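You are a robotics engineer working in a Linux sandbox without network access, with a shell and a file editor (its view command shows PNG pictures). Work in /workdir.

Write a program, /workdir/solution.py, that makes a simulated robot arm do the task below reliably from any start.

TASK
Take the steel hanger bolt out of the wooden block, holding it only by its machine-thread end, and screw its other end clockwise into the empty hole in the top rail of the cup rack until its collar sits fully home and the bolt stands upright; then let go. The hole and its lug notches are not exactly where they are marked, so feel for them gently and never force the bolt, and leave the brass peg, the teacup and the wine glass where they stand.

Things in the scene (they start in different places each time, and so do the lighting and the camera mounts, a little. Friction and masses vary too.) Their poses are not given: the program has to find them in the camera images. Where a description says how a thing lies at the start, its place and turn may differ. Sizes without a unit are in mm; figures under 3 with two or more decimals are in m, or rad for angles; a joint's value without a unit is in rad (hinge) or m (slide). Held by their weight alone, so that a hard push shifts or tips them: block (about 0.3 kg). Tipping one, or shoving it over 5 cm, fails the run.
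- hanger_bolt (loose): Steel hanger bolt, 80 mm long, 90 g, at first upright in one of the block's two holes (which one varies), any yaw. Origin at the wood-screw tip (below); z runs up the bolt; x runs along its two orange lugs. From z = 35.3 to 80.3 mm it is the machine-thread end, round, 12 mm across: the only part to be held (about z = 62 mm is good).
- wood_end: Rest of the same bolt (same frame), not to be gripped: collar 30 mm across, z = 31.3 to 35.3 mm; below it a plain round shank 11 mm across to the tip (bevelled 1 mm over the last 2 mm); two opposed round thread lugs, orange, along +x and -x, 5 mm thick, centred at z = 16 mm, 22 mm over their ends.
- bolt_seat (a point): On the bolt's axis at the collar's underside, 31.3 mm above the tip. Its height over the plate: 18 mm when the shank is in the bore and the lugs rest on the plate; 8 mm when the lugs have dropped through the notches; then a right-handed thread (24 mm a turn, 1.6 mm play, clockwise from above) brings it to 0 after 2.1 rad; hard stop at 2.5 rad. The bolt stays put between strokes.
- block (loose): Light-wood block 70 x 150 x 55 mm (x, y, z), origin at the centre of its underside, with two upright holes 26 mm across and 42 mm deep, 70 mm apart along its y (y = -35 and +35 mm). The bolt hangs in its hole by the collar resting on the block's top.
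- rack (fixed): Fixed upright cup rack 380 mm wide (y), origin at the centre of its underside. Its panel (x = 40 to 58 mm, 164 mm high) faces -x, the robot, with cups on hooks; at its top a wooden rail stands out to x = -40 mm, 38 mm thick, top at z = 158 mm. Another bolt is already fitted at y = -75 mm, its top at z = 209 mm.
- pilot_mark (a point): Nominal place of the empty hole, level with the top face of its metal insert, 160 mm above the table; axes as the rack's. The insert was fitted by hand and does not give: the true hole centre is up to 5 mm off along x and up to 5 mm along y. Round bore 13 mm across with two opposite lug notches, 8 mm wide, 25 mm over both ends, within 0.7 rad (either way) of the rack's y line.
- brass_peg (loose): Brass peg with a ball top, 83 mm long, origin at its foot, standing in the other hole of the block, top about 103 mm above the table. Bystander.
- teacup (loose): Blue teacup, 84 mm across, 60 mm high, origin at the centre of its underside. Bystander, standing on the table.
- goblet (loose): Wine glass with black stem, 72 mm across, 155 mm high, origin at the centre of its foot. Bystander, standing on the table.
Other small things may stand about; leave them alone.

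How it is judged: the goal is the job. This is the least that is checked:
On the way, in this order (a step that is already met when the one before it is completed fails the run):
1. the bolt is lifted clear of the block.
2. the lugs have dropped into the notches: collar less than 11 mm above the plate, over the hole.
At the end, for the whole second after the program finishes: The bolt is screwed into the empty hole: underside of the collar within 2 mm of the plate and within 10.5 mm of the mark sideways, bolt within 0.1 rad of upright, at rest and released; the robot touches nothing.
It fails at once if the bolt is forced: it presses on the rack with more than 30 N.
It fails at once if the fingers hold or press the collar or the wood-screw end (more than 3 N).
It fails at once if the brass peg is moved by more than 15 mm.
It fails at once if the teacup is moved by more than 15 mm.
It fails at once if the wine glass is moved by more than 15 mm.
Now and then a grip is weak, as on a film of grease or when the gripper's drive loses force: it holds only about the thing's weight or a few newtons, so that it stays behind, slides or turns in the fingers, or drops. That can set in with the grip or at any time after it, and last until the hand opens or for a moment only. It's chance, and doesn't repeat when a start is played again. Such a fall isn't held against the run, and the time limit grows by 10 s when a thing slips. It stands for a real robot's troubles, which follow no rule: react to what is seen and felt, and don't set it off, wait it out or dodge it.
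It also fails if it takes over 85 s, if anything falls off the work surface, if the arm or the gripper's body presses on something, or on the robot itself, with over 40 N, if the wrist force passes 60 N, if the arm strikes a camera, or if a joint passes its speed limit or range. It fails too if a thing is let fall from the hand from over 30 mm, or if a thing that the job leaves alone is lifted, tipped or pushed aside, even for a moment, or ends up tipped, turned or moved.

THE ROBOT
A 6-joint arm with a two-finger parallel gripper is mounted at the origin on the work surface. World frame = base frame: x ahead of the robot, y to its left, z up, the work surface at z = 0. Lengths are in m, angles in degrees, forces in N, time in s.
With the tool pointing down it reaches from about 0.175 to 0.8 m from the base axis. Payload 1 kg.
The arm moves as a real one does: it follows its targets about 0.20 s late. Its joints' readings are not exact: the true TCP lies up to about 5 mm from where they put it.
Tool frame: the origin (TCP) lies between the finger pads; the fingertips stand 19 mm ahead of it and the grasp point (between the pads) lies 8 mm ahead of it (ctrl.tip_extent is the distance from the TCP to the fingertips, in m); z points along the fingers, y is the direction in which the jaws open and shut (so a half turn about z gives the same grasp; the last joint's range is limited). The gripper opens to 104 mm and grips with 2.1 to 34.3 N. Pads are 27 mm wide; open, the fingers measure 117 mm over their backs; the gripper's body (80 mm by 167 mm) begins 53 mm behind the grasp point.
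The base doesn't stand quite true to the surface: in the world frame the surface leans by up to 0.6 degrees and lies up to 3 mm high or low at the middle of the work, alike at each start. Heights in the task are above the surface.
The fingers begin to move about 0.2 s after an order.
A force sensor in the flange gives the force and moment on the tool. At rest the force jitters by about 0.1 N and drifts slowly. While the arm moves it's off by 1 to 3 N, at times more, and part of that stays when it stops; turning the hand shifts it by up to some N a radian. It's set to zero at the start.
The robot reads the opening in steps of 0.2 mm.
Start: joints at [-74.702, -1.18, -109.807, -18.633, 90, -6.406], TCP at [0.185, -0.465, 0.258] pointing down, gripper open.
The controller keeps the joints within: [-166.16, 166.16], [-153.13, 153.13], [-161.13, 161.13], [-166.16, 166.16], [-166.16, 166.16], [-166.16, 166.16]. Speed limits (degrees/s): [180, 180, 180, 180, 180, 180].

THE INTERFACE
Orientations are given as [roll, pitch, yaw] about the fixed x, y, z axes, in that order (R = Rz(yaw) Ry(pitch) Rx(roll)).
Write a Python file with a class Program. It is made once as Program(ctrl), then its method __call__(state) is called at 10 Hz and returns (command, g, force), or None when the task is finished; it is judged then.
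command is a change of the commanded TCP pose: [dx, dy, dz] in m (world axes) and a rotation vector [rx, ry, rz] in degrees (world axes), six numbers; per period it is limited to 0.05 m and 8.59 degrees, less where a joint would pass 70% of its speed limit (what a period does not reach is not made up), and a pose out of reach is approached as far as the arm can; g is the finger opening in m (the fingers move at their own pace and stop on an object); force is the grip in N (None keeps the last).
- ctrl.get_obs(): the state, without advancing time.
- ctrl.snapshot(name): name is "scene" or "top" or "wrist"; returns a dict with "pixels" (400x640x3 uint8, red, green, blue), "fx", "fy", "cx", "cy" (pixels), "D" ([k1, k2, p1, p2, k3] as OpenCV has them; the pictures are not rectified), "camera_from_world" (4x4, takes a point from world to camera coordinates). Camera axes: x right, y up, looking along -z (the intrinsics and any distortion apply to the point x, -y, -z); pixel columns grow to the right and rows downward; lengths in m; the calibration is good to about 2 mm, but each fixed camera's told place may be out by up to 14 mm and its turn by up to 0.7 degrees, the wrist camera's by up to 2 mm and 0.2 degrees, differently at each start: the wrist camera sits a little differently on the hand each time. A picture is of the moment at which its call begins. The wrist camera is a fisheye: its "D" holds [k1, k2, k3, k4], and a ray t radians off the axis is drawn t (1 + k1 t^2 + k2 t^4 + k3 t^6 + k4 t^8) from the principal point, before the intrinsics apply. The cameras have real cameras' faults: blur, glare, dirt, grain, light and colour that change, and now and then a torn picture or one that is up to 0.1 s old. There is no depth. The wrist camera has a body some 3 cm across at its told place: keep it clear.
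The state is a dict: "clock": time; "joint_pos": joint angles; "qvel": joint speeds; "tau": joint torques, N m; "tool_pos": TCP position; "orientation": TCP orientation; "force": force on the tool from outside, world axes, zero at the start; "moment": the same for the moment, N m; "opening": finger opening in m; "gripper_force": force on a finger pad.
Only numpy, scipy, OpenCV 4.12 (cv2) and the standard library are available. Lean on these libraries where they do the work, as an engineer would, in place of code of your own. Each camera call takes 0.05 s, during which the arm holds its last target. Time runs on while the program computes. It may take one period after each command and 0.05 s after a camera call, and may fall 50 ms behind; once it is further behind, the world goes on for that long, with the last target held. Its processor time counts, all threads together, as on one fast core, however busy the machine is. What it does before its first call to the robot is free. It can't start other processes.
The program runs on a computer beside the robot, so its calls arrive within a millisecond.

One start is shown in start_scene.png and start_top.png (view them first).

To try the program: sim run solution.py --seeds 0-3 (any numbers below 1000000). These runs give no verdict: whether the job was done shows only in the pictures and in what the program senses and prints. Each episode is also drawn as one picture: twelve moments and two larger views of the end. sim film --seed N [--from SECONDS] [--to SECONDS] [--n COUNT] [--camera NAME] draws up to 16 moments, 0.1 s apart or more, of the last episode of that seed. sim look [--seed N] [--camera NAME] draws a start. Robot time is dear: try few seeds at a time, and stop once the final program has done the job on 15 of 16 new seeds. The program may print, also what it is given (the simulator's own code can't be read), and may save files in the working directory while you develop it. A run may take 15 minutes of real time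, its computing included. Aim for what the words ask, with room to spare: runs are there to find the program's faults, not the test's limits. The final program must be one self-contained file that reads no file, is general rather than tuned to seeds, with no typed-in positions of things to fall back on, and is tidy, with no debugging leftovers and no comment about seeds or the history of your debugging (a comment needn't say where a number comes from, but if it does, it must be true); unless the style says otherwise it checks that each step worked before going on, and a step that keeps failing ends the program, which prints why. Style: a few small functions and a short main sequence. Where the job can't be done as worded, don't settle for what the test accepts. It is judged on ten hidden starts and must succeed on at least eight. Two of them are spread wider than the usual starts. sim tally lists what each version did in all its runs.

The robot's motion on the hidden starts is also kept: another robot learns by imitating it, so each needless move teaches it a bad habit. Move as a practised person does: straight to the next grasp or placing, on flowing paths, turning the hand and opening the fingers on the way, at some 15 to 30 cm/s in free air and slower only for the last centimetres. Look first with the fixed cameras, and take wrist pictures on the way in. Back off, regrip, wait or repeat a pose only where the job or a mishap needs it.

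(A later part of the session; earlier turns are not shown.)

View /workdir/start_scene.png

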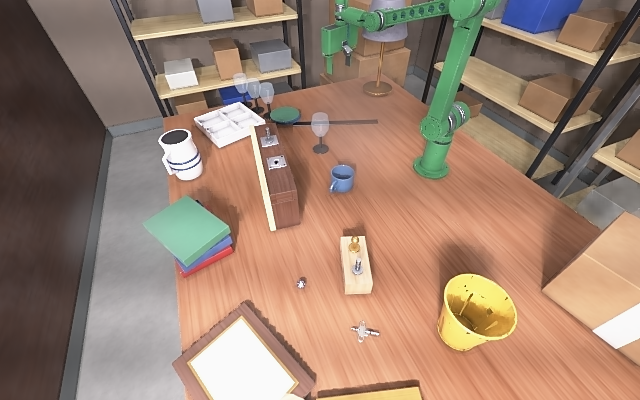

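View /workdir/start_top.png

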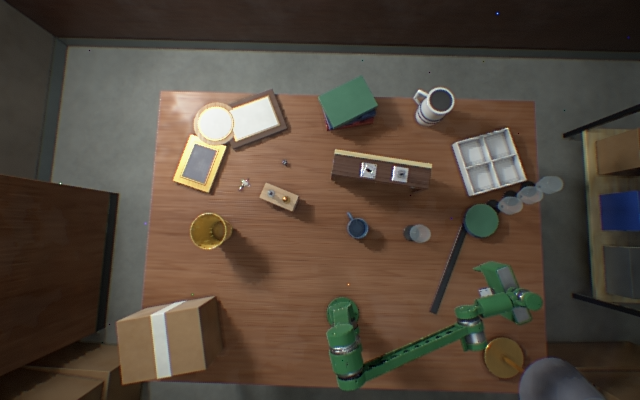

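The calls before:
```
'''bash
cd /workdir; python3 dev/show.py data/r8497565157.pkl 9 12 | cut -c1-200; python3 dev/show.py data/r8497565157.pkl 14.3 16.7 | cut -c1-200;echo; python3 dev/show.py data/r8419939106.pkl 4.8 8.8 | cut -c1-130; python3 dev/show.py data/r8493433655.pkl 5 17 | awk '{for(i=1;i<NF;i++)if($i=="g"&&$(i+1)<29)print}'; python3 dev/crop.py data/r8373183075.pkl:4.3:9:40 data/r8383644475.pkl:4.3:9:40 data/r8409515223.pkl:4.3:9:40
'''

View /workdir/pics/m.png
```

```text
 9.08 find_bore.sink   p 546.0 50.1 216.9 e -0.0 -0.2 -3.3 yaw 64.7 e 0.0 j6 -65 h 20.8 F 1.2 s -0.1 0.0 tw 0.020 o 11.2 g 30 sl 11.9
 9.18 find_bore.sink   p 546.3 50.2 216.3 e -0.3 -0.4 -3.3 yaw 64.5 e 0.2 j6 -65 h 20.2 F 3.0 s -0.6 0.3 tw -0.022 o 11.2 g 30 sl 11.9
 9.28 find_bore.sink   p 546.5 50.3 215.6 e -0.6 -0.5 -3.3 yaw 64.6 e 0.2 j6 -65 h 19.6 F 3.8 s -0.8 0.6 tw -0.051 o 11.2 g 30 sl 11.9
 9.38 find_bore.sink   p 546.5 50.4 214.6 e -0.6 -0.5 -3.3 yaw 64.6 e -0.3 j6 -65 h 18.6 F 4.0 s -0.4 0.7 tw -0.075 o 11.2 g 30 sl 11.9
 9.48 find_bore.sink   p 546.4 50.3 213.5 e -0.5 -0.5 -3.3 yaw 64.7 e -0.4 j6 -65 h 17.5 F 3.1 s 0.1 0.5 tw -0.061 o 11.2 g 30 sl 11.9
 9.58 find_bore.sink   p 545.4 50.0 210.6 e  0.6 -0.2 -3.3 yaw 64.6 e -0.4 j6 -65 h 14.5 F 0.1 s 0.9 0.3 tw 0.009 o 11.2 g 30 sl 11.9
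 9.68 find_bore.sink   p 545.5 50.1 209.6 e  0.5 -0.3 -3.3 yaw 64.4 e -0.2 j6 -65 h 13.6 F 0.8 s 0.5 0.2 tw 0.010 o 11.2 g 30 sl 11.9
 9.78 find_bore.sink   p 545.7 50.1 208.4 e  0.3 -0.3 -3.3 yaw 64.3 e -0.1 j6 -65 h 12.3 F 3.0 s -0.4 0.2 tw 0.012 o 11.2 g 30 sl 11.9
 9.88 find_bore.sink   p 546.4 50.1 208.3 e -0.4 -0.3 -3.3 yaw 64.3 e -0.0 j6 -65 h 12.2 F 5.1 s -0.7 0.0 tw 0.016 o 11.2 g 30 sl 11.9
 9.98 screw.turn       p 547.0 50.1 208.1 e -1.0 -0.3 -2.6 yaw 64.3 e -3.0 j6 -65 h 12.1 F 7.3 s -1.3 0.0 tw 0.028 o 11.2 g 30 sl 11.9
10.08 screw.turn       p 547.3 50.1 208.1 e -1.4 -0.3 -2.2 yaw 64.1 e -5.8 j6 -65 h 12.0 F 8.8 s -2.2 0.0 tw 0.022 o 11.2 g 30 sl 11.9
10.18 screw.turn       p 547.3 50.2 208.1 e -1.5 -0.4 -2.2 yaw 63.0 e -7.8 j6 -64 h 12.0 F 8.7 s -2.0 0.1 tw 0.024 o 11.2 g 30 sl 11.9
10.28 screw.turn       p 547.3 50.2 208.1 e -1.6 -0.5 -2.4 yaw 60.8 e -8.6 j6 -61 h 12.0 F 8.1 s -1.6 0.2 tw 0.017 o 11.2 g 30 sl 11.9
10.38 screw.turn       p 547.4 50.3 208.1 e -1.6 -0.6 -2.7 yaw 58.1 e -8.9 j6 -59 h 12.0 F 7.0 s -1.3 0.2 tw 0.029 o 11.2 g 30 sl 11.9
10.48 screw.turn       p 547.4 50.3 208.1 e -1.6 -0.6 -2.6 yaw 55.3 e -9.0 j6 -56 h 12.0 F 7.4 s -0.9 0.4 tw 0.034 o 11.2 g 30 sl 11.9
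10.58 screw.turn       p 547.4 50.3 208.1 e -1.6 -0.6 -2.6 yaw 52.3 e -9.1 j6 -53 h 12.0 F 7.4 s -0.7 0.3 tw 0.023 o 11.2 g 30 sl 11.9
10.68 screw.turn       p 547.4 50.2 208.1 e -1.5 -0.6 -2.6 yaw 49.3 e -9.1 j6 -50 h 12.0 F 7.4 s -0.4 0.1 tw 0.029 o 11.2 g 30 sl 11.9
10.78 screw.turn       p 547.4 50.2 208.1 e -1.5 -0.6 -3.0 yaw 46.3 e -9.1 j6 -47 h 12.0 F 5.9 s -0.1 -0.0 tw 0.026 o 11.2 g 30 sl 11.9
10.88 screw.turn       p 547.4 50.1 208.0 e -1.4 -0.6 -2.8 yaw 43.3 e -9.1 j6 -44 h 11.9 F 6.6 s -0.0 -0.1 tw 0.017 o 11.2 g 30 sl 11.9
10.98 screw.turn       p 547.4 50.1 207.9 e -1.5 -0.6 -2.9 yaw 40.3 e -9.1 j6 -41 h 11.8 F 6.2 s -0.2 -0.0 tw 0.018 o 11.2 g 30 sl 11.9
11.08 screw.turn       p 547.4 50.2 207.7 e -1.4 -0.8 -2.8 yaw 37.1 e -8.8 j6 -38 h 11.6 F 6.7 s -0.5 0.2 tw -0.005 o 11.2 g 30 sl 11.9
11.18 screw.turn       p 547.4 50.2 207.5 e -1.3 -0.9 -2.8 yaw 34.1 e -8.8 j6 -35 h 11.5 F 6.5 s -0.3 0.2 tw 0.008 o 11.2 g 30 sl 11.9
11.28 screw.turn       p 547.4 50.2 207.4 e -1.3 -0.9 -2.9 yaw 31.1 e -8.8 j6 -32 h 11.3 F 6.4 s -0.3 0.1 tw 0.015 o 11.2 g 30 sl 11.9
11.38 screw.turn       p 547.4 50.2 207.2 e -1.3 -0.9 -3.0 yaw 28.1 e -8.8 j6 -29 h 11.1 F 6.2 s -0.2 0.2 tw 0.013 o 11.2 g 30 sl 11.9
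11.48 screw.turn       p 547.5 50.1 207.0 e -1.3 -0.9 -2.9 yaw 25.1 e -8.8 j6 -26 h 10.9 F 6.2 s -0.1 0.2 tw 0.012 o 11.2 g 30 sl 11.9
11.58 screw.turn       p 547.5 50.0 206.8 e -1.4 -0.9 -3.0 yaw 22.1 e -8.8 j6 -23 h 10.7 F 5.6 s -0.1 0.1 tw 0.024 o 11.2 g 30 sl 11.9
11.68 screw.turn       p 547.6 50.0 206.6 e -1.4 -0.9 -3.0 yaw 19.1 e -8.8 j6 -20 h 10.6 F 6.1 s -0.1 0.1 tw 0.025 o 11.2 g 30 sl 11.9
11.78 screw.turn       p 547.6 49.9 206.4 e -1.4 -0.9 -2.6 yaw 16.1 e -8.8 j6 -17 h 10.4 F 7.4 s -0.1 0.1 tw 0.010 o 11.2 g 30 sl 11.9
11.88 screw.turn       p 547.6 49.8 206.2 e -1.4 -0.9 -3.0 yaw 13.1 e -8.8 j6 -14 h 10.2 F 5.7 s 0.0 0.0 tw 0.012 o 11.2 g 30 sl 11.9
11.98 screw.turn       p 547.6 49.7 206.0 e -1.4 -0.8 -2.8 yaw 10.1 e -8.8 j6 -11 h 10.0 F 6.5 s 0.1 0.1 tw 0.002 o 11.2 g 30 sl 11.9
14.38 screw.turn       p 546.8 47.8 201.2 e -1.4 -0.1 -2.9 yaw -61.9 e -8.8 j6 61 h 5.2 F 6.2 s -0.9 -0.2 tw 0.003 o 11.2 g 30 sl 11.9
14.48 screw.turn       p 546.7 47.7 201.0 e -1.4 -0.1 -2.7 yaw -64.9 e -8.8 j6 64 h 4.9 F 7.0 s -1.1 -0.2 tw 0.008 o 11.2 g 30 sl 11.9
14.58 screw.turn       p 546.7 47.7 200.8 e -1.5 -0.1 -2.6 yaw -67.9 e -8.8 j6 67 h 4.8 F 7.3 s -1.3 -0.2 tw 0.016 o 11.2 g 30 sl 11.9
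14.68 screw.turn       p 546.6 47.7 200.7 e -1.5 -0.1 -2.3 yaw -70.9 e -8.8 j6 70 h 4.6 F 8.2 s -1.2 -0.3 tw 0.033 o 11.2 g 30 sl 11.9
14.78 screw.turn       p 546.6 47.5 200.6 e -1.6  0.1 -2.7 yaw -73.7 e -9.1 j6 73 h 4.5 F 7.0 s -1.2 -0.3 tw 0.028 o 11.2 g 30 sl 11.9
14.88 screw.turn       p 546.6 47.2 200.5 e -1.8  0.3 -2.5 yaw -76.7 e -9.1 j6 76 h 4.5 F 7.7 s -1.2 -0.3 tw 0.038 o 11.2 g 30 sl 11.9
14.98 screw.turn       p 546.6 47.1 200.5 e -1.9  0.4 -2.4 yaw -79.7 e -9.1 j6 79 h 4.4 F 7.9 s -1.7 -0.2 tw 0.044 o 11.2 g 30 sl 11.9
15.08 screw.turn       p 546.5 47.0 200.4 e -2.1  0.4 -2.0 yaw -82.7 e -9.1 j6 82 h 4.4 F 9.4 s -2.6 -0.3 tw 0.084 o 11.2 g 30 sl 11.9
15.18 screw.turn       p 546.4 47.0 200.4 e -2.5  0.4 -1.7 yaw -85.7 e -9.1 j6 85 h 4.3 F 10.4 s -3.6 -0.4 tw 0.096 o 11.2 g 30 sl 11.9
15.28 screw            p 546.3 47.1 200.4 e -2.4  0.3 -1.7 yaw -88.6 e 1.8 j6 88 h 4.3 F 10.3 s -3.4 -0.5 tw 0.147 o 11.2 g 30 sl 11.9
15.38 screw            p 546.0 47.2 200.4 e -2.2  0.2 -2.1 yaw -90.9 e 12.1 j6 90 h 4.3 F 8.9 s -2.3 -0.5 tw 0.205 o 11.2 g 30 sl 11.9
15.48 screw.sink       p 545.9 47.3 200.5 e -2.2  0.1 -2.7 yaw -89.3 e 10.5 j6 88 h 4.4 F 8.1 s -1.4 -0.1 tw 0.068 o 11.2 g 30 sl 11.9
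15.58 screw.sink       p 545.9 47.5 200.5 e -2.2 -0.1 -2.5 yaw -84.6 e 5.8 j6 84 h 4.4 F 8.7 s -0.9 -0.0 tw 0.042 o 11.2 g 30 sl 11.9
15.68 screw.sink       p 546.0 47.8 200.5 e -2.3 -0.4 -2.5 yaw -81.2 e 2.4 j6 80 h 4.4 F 8.6 s -0.7 0.0 tw 0.032 o 11.2 g 30 sl 11.9
15.78 screw.sink       p 546.1 47.9 200.5 e -2.3 -0.5 -2.3 yaw -79.8 e 1.1 j6 79 h 4.5 F 9.2 s -0.6 0.0 tw 0.022 o 11.2 g 30 sl 11.9
15.88 screw.turn       p 546.1 48.0 200.5 e -2.4 -0.6 -2.0 yaw -79.2 e -2.5 j6 78 h 4.5 F 9.4 s -0.6 0.1 tw 0.011 o 11.2 g 30 sl 11.9
15.98 screw.turn       p 546.1 48.0 200.5 e -2.5 -0.6 -2.2 yaw -79.1 e -5.7 j6 78 h 4.5 F 8.6 s -0.5 0.1 tw 0.012 o 11.2 g 30 sl 11.9
16.08 screw.turn       p 546.0 47.9 200.5 e -2.5 -0.5 -2.4 yaw -80.0 e -7.8 j6 79 h 4.5 F 7.9 s -0.5 -0.0 tw 0.052 o 11.2 g 30 sl 11.9
16.18 screw.turn       p 545.9 47.7 200.5 e -2.4 -0.3 -2.3 yaw -82.2 e -8.6 j6 81 h 4.5 F 8.5 s -0.8 0.1 tw 0.044 o 11.2 g 30 sl 11.9
16.28 screw.turn       p 545.8 47.5 200.5 e -2.4 -0.2 -2.3 yaw -84.8 e -8.9 j6 84 h 4.4 F 8.4 s -1.0 0.0 tw 0.090 o 11.2 g 30 sl 11.9
16.38 let_go           p 545.7 47.5 200.5 e  0.0  0.0  0.0 yaw -87.7 e -0.0 j6 87 h 4.4 F 8.1 s -1.0 -0.0 tw 0.148 o 11.2 g 30 sl 11.9
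16.48 let_go.set_jaws  p 545.7 47.4 200.5 e  0.1  0.0  0.0 yaw -90.0 e 2.4 j6 89 h 4.4 F 8.3 s -0.9 -0.1 tw 0.200 o 11.2 g 30 sl 11.9
16.58 let_go.set_jaws  p 545.6 47.5 200.6 e  0.1 -0.0 -0.1 yaw -89.5 e 1.9 j6 89 h 4.5 F 5.2 s 0.5 -0.0 tw 0.119 o 11.2 g 30 sl 11.9
16.68 let_go.set_jaws  p 544.4 47.6 198.3 e  1.4 -0.1  2.2 yaw -88.7 e 1.0 j6 88 h 2.2 F 1.7 s 0.1 -0.0 tw 0.020 o 29.0 g 0 sl 11.9

 4.88 pick.set_jaws    p 490.1 244.1 96.9 e -0.1  0.0  0.3 yaw -6.0 e -0.0 j6 27 h nan F 0.6 s -0.1 -0.0 tw 0.005 o 11.2 g 30 
 4.98 carry            p 490.1 244.1 96.9 e -0.1  0.0  7.5 yaw -6.0 e -0.0 j6 27 h -103.8 F 0.0 s 0.0 0.0 tw 0.000 o 11.2 g 30 hol
 5.08 carry.put_back   p 490.1 244.2 96.8 e -0.0 -0.0  7.6 yaw -6.0 e -0.0 j6 27 h -103.8 F 0.6 s -0.2 -0.1 tw 0.000 o 11.8 g 5 ho
 5.18 carry.put_back   p 488.8 244.1 97.5 e  1.2  0.0  2.9 yaw -6.0 e -0.0 j6 27 h -103.2 F -1.8 s -0.2 0.0 tw -0.017 o 11.8 g 5 h
 5.28 carry.put_back   p 488.8 244.1 99.8 e  1.2  0.1 -2.5 yaw -6.0 e -0.0 j6 27 h -100.9 F -1.5 s -0.4 -0.1 tw 0.002 o 11.8 g 5 h
 5.38 back_off         p 489.1 244.1 100.3 e  0.0  0.0  0.0 yaw -6.0 e 0.0 j6 27 h -100.4 F -2.0 s -0.3 -0.1 tw -0.007 o 11.8 g 5 
 5.48 ack_off.set_jaws p 490.0 244.4 100.3 e -0.9 -0.3 -0.1 yaw -6.0 e 0.0 j6 27 h -100.3 F -1.4 s -0.4 0.0 tw 0.004 o 11.8 g 5 sl
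 5.58 ack_off.set_jaws p 490.2 244.4 100.3 e -1.1 -0.3 -0.0 yaw -6.0 e 0.0 j6 27 h -100.4 F -1.9 s -0.4 -0.1 tw -0.006 o 11.8 g 5 
 5.68 ack_off.set_jaws p 490.1 244.5 100.3 e -1.1 -0.4 -0.0 yaw -6.0 e 0.0 j6 27 h -100.4 F -1.7 s -0.2 -0.2 tw -0.008 o 11.8 g 5 
 5.78 ack_off.set_jaws p 489.8 244.8 100.1 e -0.7 -0.7  0.2 yaw -6.0 e 0.0 j6 27 h -100.6 F -0.8 s -0.2 0.1 tw 0.000 o 29.6 g 0 sl
 5.88 ack_off.set_jaws p 489.4 244.9 99.8 e -0.4 -0.8  0.5 yaw -6.0 e 0.0 j6 27 h -100.9 F -1.2 s -0.2 0.0 tw 0.001 o 40.4 g 0 sl 
 5.98 ack_off.set_jaws p 489.3 244.6 99.6 e -0.2 -0.5  0.7 yaw -6.0 e 0.0 j6 27 h -101.1 F -0.9 s -0.3 0.0 tw 0.003 o 41.8 g 0 sl 
 6.08 back_off.move    p 489.1 244.5 99.4 e -0.0 -0.4  8.1 yaw -6.0 e 0.0 j6 27 h -101.2 F -1.0 s -0.2 0.0 tw 0.021 o 42.0 g 0 sl 
 6.18 back_off.move    p 488.9 244.4 99.6 e  0.2 -0.3 22.2 yaw -6.0 e 0.0 j6 27 h -101.0 F -1.5 s -0.3 0.0 tw 0.004 o 42.0 g 0 sl 
 6.28 back_off.move    p 487.9 244.1 102.1 e  1.2  0.0 35.5 yaw -6.0 e 0.0 j6 27 h -98.6 F -0.9 s -0.3 -0.0 tw -0.018 o 42.0 g 0 s
 6.38 back_off.move    p 487.8 244.1 110.5 e  1.3  0.0 38.4 yaw -6.0 e -0.0 j6 27 h -90.2 F -1.5 s -0.2 -0.0 tw -0.013 o 42.0 g 0 
 6.48 back_off.move    p 488.4 244.4 123.5 e  0.7 -0.3 32.1 yaw -6.0 e -0.0 j6 27 h -77.2 F -0.3 s -0.3 -0.0 tw -0.004 o 42.0 g 0 
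 6.58 back_off.move    p 488.7 244.5 136.2 e  0.3 -0.4 21.0 yaw -6.0 e -0.0 j6 27 h -64.4 F -0.9 s -0.2 0.1 tw 0.001 o 42.0 g 0 sl
 6.68 back_off.move    p 488.9 244.6 146.2 e  0.2 -0.5 11.0 yaw -6.0 e -0.0 j6 27 h -54.5 F -1.0 s -0.2 0.0 tw 0.009 o 42.0 g 0 sl
 6.78 back_off.move    p 488.9 244.6 152.2 e  0.2 -0.5  5.0 yaw -6.0 e -0.0 j6 27 h -48.5 F -1.3 s -0.4 0.0 tw 0.000 o 42.0 g 0 sl
 6.88 back_off.move    p 488.8 244.5 154.8 e  0.3 -0.4  2.4 yaw -6.0 e -0.0 j6 27 h -45.9 F -1.3 s -0.1 0.0 tw -0.006 o 42.0 g 0 s
 6.98 pick             p 488.8 244.5 155.8 e  1.2  1.0 17.7 yaw -6.0 e -0.0 j6 27 h -44.9 F 0.0 s 0.0 0.0 tw 0.000 o 42.0 g 0 sl 0
 7.13 pick             p 488.6 244.4 156.7 e  1.4  1.2 16.7 yaw -6.0 e -0.0 j6 27 h -44.0 F 0.0 s 0.0 0.0 tw 0.000 o 42.0 g 0 sl 0
 7.28 pick             p 489.8 245.5 167.0 e  0.2  0.0 -9.8 yaw -6.0 e -0.0 j6 27 h -33.7 F 0.0 s 0.0 0.0 tw 0.000 o 42.0 g 0 sl 0
 7.43 pick             p 490.1 246.0 171.4 e -0.1 -0.4 -41.1 yaw -6.0 e -0.0 j6 27 h -29.3 F 0.0 s 0.0 0.0 tw 0.000 o 42.0 g 0 sl 
 7.58 pick             p 491.3 246.5 164.2 e -1.5 -1.0 -55.5 yaw -6.0 e -0.0 j6 27 h -36.4 F 0.0 s 0.0 0.0 tw 0.000 o 42.0 g 0 sl 
 7.73 pick             p 490.9 246.4 142.3 e -1.1 -0.9 -44.9 yaw -6.0 e -0.0 j6 27 h -58.4 F 0.0 s 0.0 0.0 tw 0.000 o 42.0 g 0 sl 
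 7.88 pick             p 490.5 246.3 120.2 e -0.4 -0.7 -23.5 yaw -6.0 e -0.0 j6 27 h -80.5 F 0.7 s -0.0 0.0 tw -0.013 o 42.0 g 0 s
 8.03 pick             p 490.2 246.1 105.0 e -0.1 -0.6 -8.3 yaw -6.0 e -0.0 j6 27 h -95.7 F 0.2 s 0.0 -0.0 tw -0.025 o 42.0 g 0 sl
 8.13 pick             p 490.2 246.1 100.2 e -0.1 -0.6 -3.5 yaw -6.0 e -0.0 j6 27 h -100.5 F 0.2 s -0.0 0.0 tw -0.027 o 42.0 g 0 s
 8.23 pick.set_jaws    p 490.3 246.2 98.1 e -0.1 -0.6 -1.4 yaw -6.0 e -0.0 j6 27 h -102.5 F -0.3 s -0.0 -0.1 tw -0.015 o 42.0 g 0 
 8.38 pick.set_jaws    p 490.2 246.1 97.0 e -0.1 -0.6 -0.3 yaw -6.0 e -0.0 j6 27 h -103.7 F 0.4 s 0.1 -0.0 tw -0.030 o 35.9 g 0 sl
 8.48 pick.set_jaws    p 490.4 245.5 96.7 e -0.2 -0.0  0.0 yaw -6.0 e -0.0 j6 27 h -104.0 F -0.2 s -0.0 0.0 tw -0.031 o 11.4 g 23 
 8.58 pick.set_jaws    p 490.4 245.5 96.6 e -0.2  0.0  0.2 yaw -6.0 e -0.0 j6 27 h -104.1 F 1.3 s -0.1 -0.1 tw -0.012 o 11.2 g 30 
 8.68 carry            p 490.3 245.6 96.6 e -0.2 -0.1  7.4 yaw -6.0 e -0.0 j6 27 h -104.3 F 0.0 s 0.0 0.0 tw 0.000 o 11.2 g 30 hol
 8.78 carry            p 490.4 245.6 96.5 e -0.2 -0.1 17.4 yaw -6.0 e 0.0 j6 27 h -104.3 F 0.0 s 0.0 0.0 tw 0.000 o 11.2 g 30 hole
 5.03 pick.set_jaws    p 349.7 373.5 95.0 e  0.4 -0.8  0.0 yaw 53.0 e -0.0 j6 -12 h nan F -0.6 s 0.0 0.1 tw -0.026 o 35.9 g 0 
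 5.12 pick.set_jaws    p 350.5 372.7 94.9 e -0.4  0.0  0.1 yaw 53.0 e -0.0 j6 -12 h nan F -0.4 s 0.4 -0.6 tw -0.050 o 11.4 g 21 
 7.42 carry            p 471.6 124.2 276.8 e 41.4 -86.6  0.3 yaw 49.0 e -0.3 j6 -41 h 76.0 F 0.0 s 0.0 0.0 tw 0.000 o 11.8 g 6 hole 616.0 -172.5 160.0 92 ax 0.4 -0.7 sl -3.2 lug 0.08 78
16.18 let_go.set_jaws  p 615.4 -183.6 194.4 e  1.3 -0.8  2.8 yaw -124.8 e 0.7 j6 103 h -2.4 F -0.6 s 0.1 -0.3 tw -0.060 o 29.0 g 0 sl 0.1
16.27 let_go.set_jaws  p 615.4 -183.7 194.2 e  1.4 -0.7  3.0 yaw -124.3 e 0.2 j6 103 h -2.6 F 0.0 s -0.0 -0.3 tw -0.093 o 40.4 g 0 sl 0.1
16.38 let_go.set_jaws  p 615.4 -183.6 194.2 e  1.4 -0.8  3.0 yaw -124.2 e 0.0 j6 103 h -2.6 F -0.1 s 0.0 -0.2 tw -0.109 o 41.8 g 0 sl 0.1
16.48 let_go.move      p 615.8 -183.7 194.8 e  1.0 -0.7  9.6 yaw -124.1 e -0.0 j6 103 h -2.0 F 0.1 s 0.0 -0.3 tw -0.100 o 42.0 g 0 sl 0.1
16.57 let_go.move      p 616.1 -183.7 195.3 e  0.7 -0.6 23.4 yaw -124.1 e -0.0 j6 103 h -1.4 F -0.2 s 0.1 -0.2 tw -0.070 o 42.0 g 0 sl 0.1
16.68 let_go.move      p 616.0 -183.7 197.6 e  0.8 -0.6 36.4 yaw -124.1 e -0.0 j6 103 h 0.8 F 0.3 s -0.0 -0.2 tw -0.071 o 42.0 g 0 sl 0.1
16.77 let_go.move      p 616.3 -183.8 206.8 e  0.4 -0.5 38.0 yaw -124.1 e -0.0 j6 103 h 10.0 F -0.1 s 0.0 -0.2 tw -0.067 o 42.0 g 0 sl 0.1
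16.88 let_go.move      p 616.9 -184.1 220.2 e -0.1 -0.3 30.7 yaw -124.1 e -0.0 j6 103 h 23.5 F 0.0 s 0.0 -0.4 tw -0.107 o 42.0 g 0 sl 0.1
16.98 let_go.move      p 617.1 -184.1 232.9 e -0.4 -0.2 19.3 yaw -124.1 e -0.0 j6 103 h 36.1 F 0.2 s 0.0 -0.2 tw -0.055 o 42.0 g 0 sl 0.1
```

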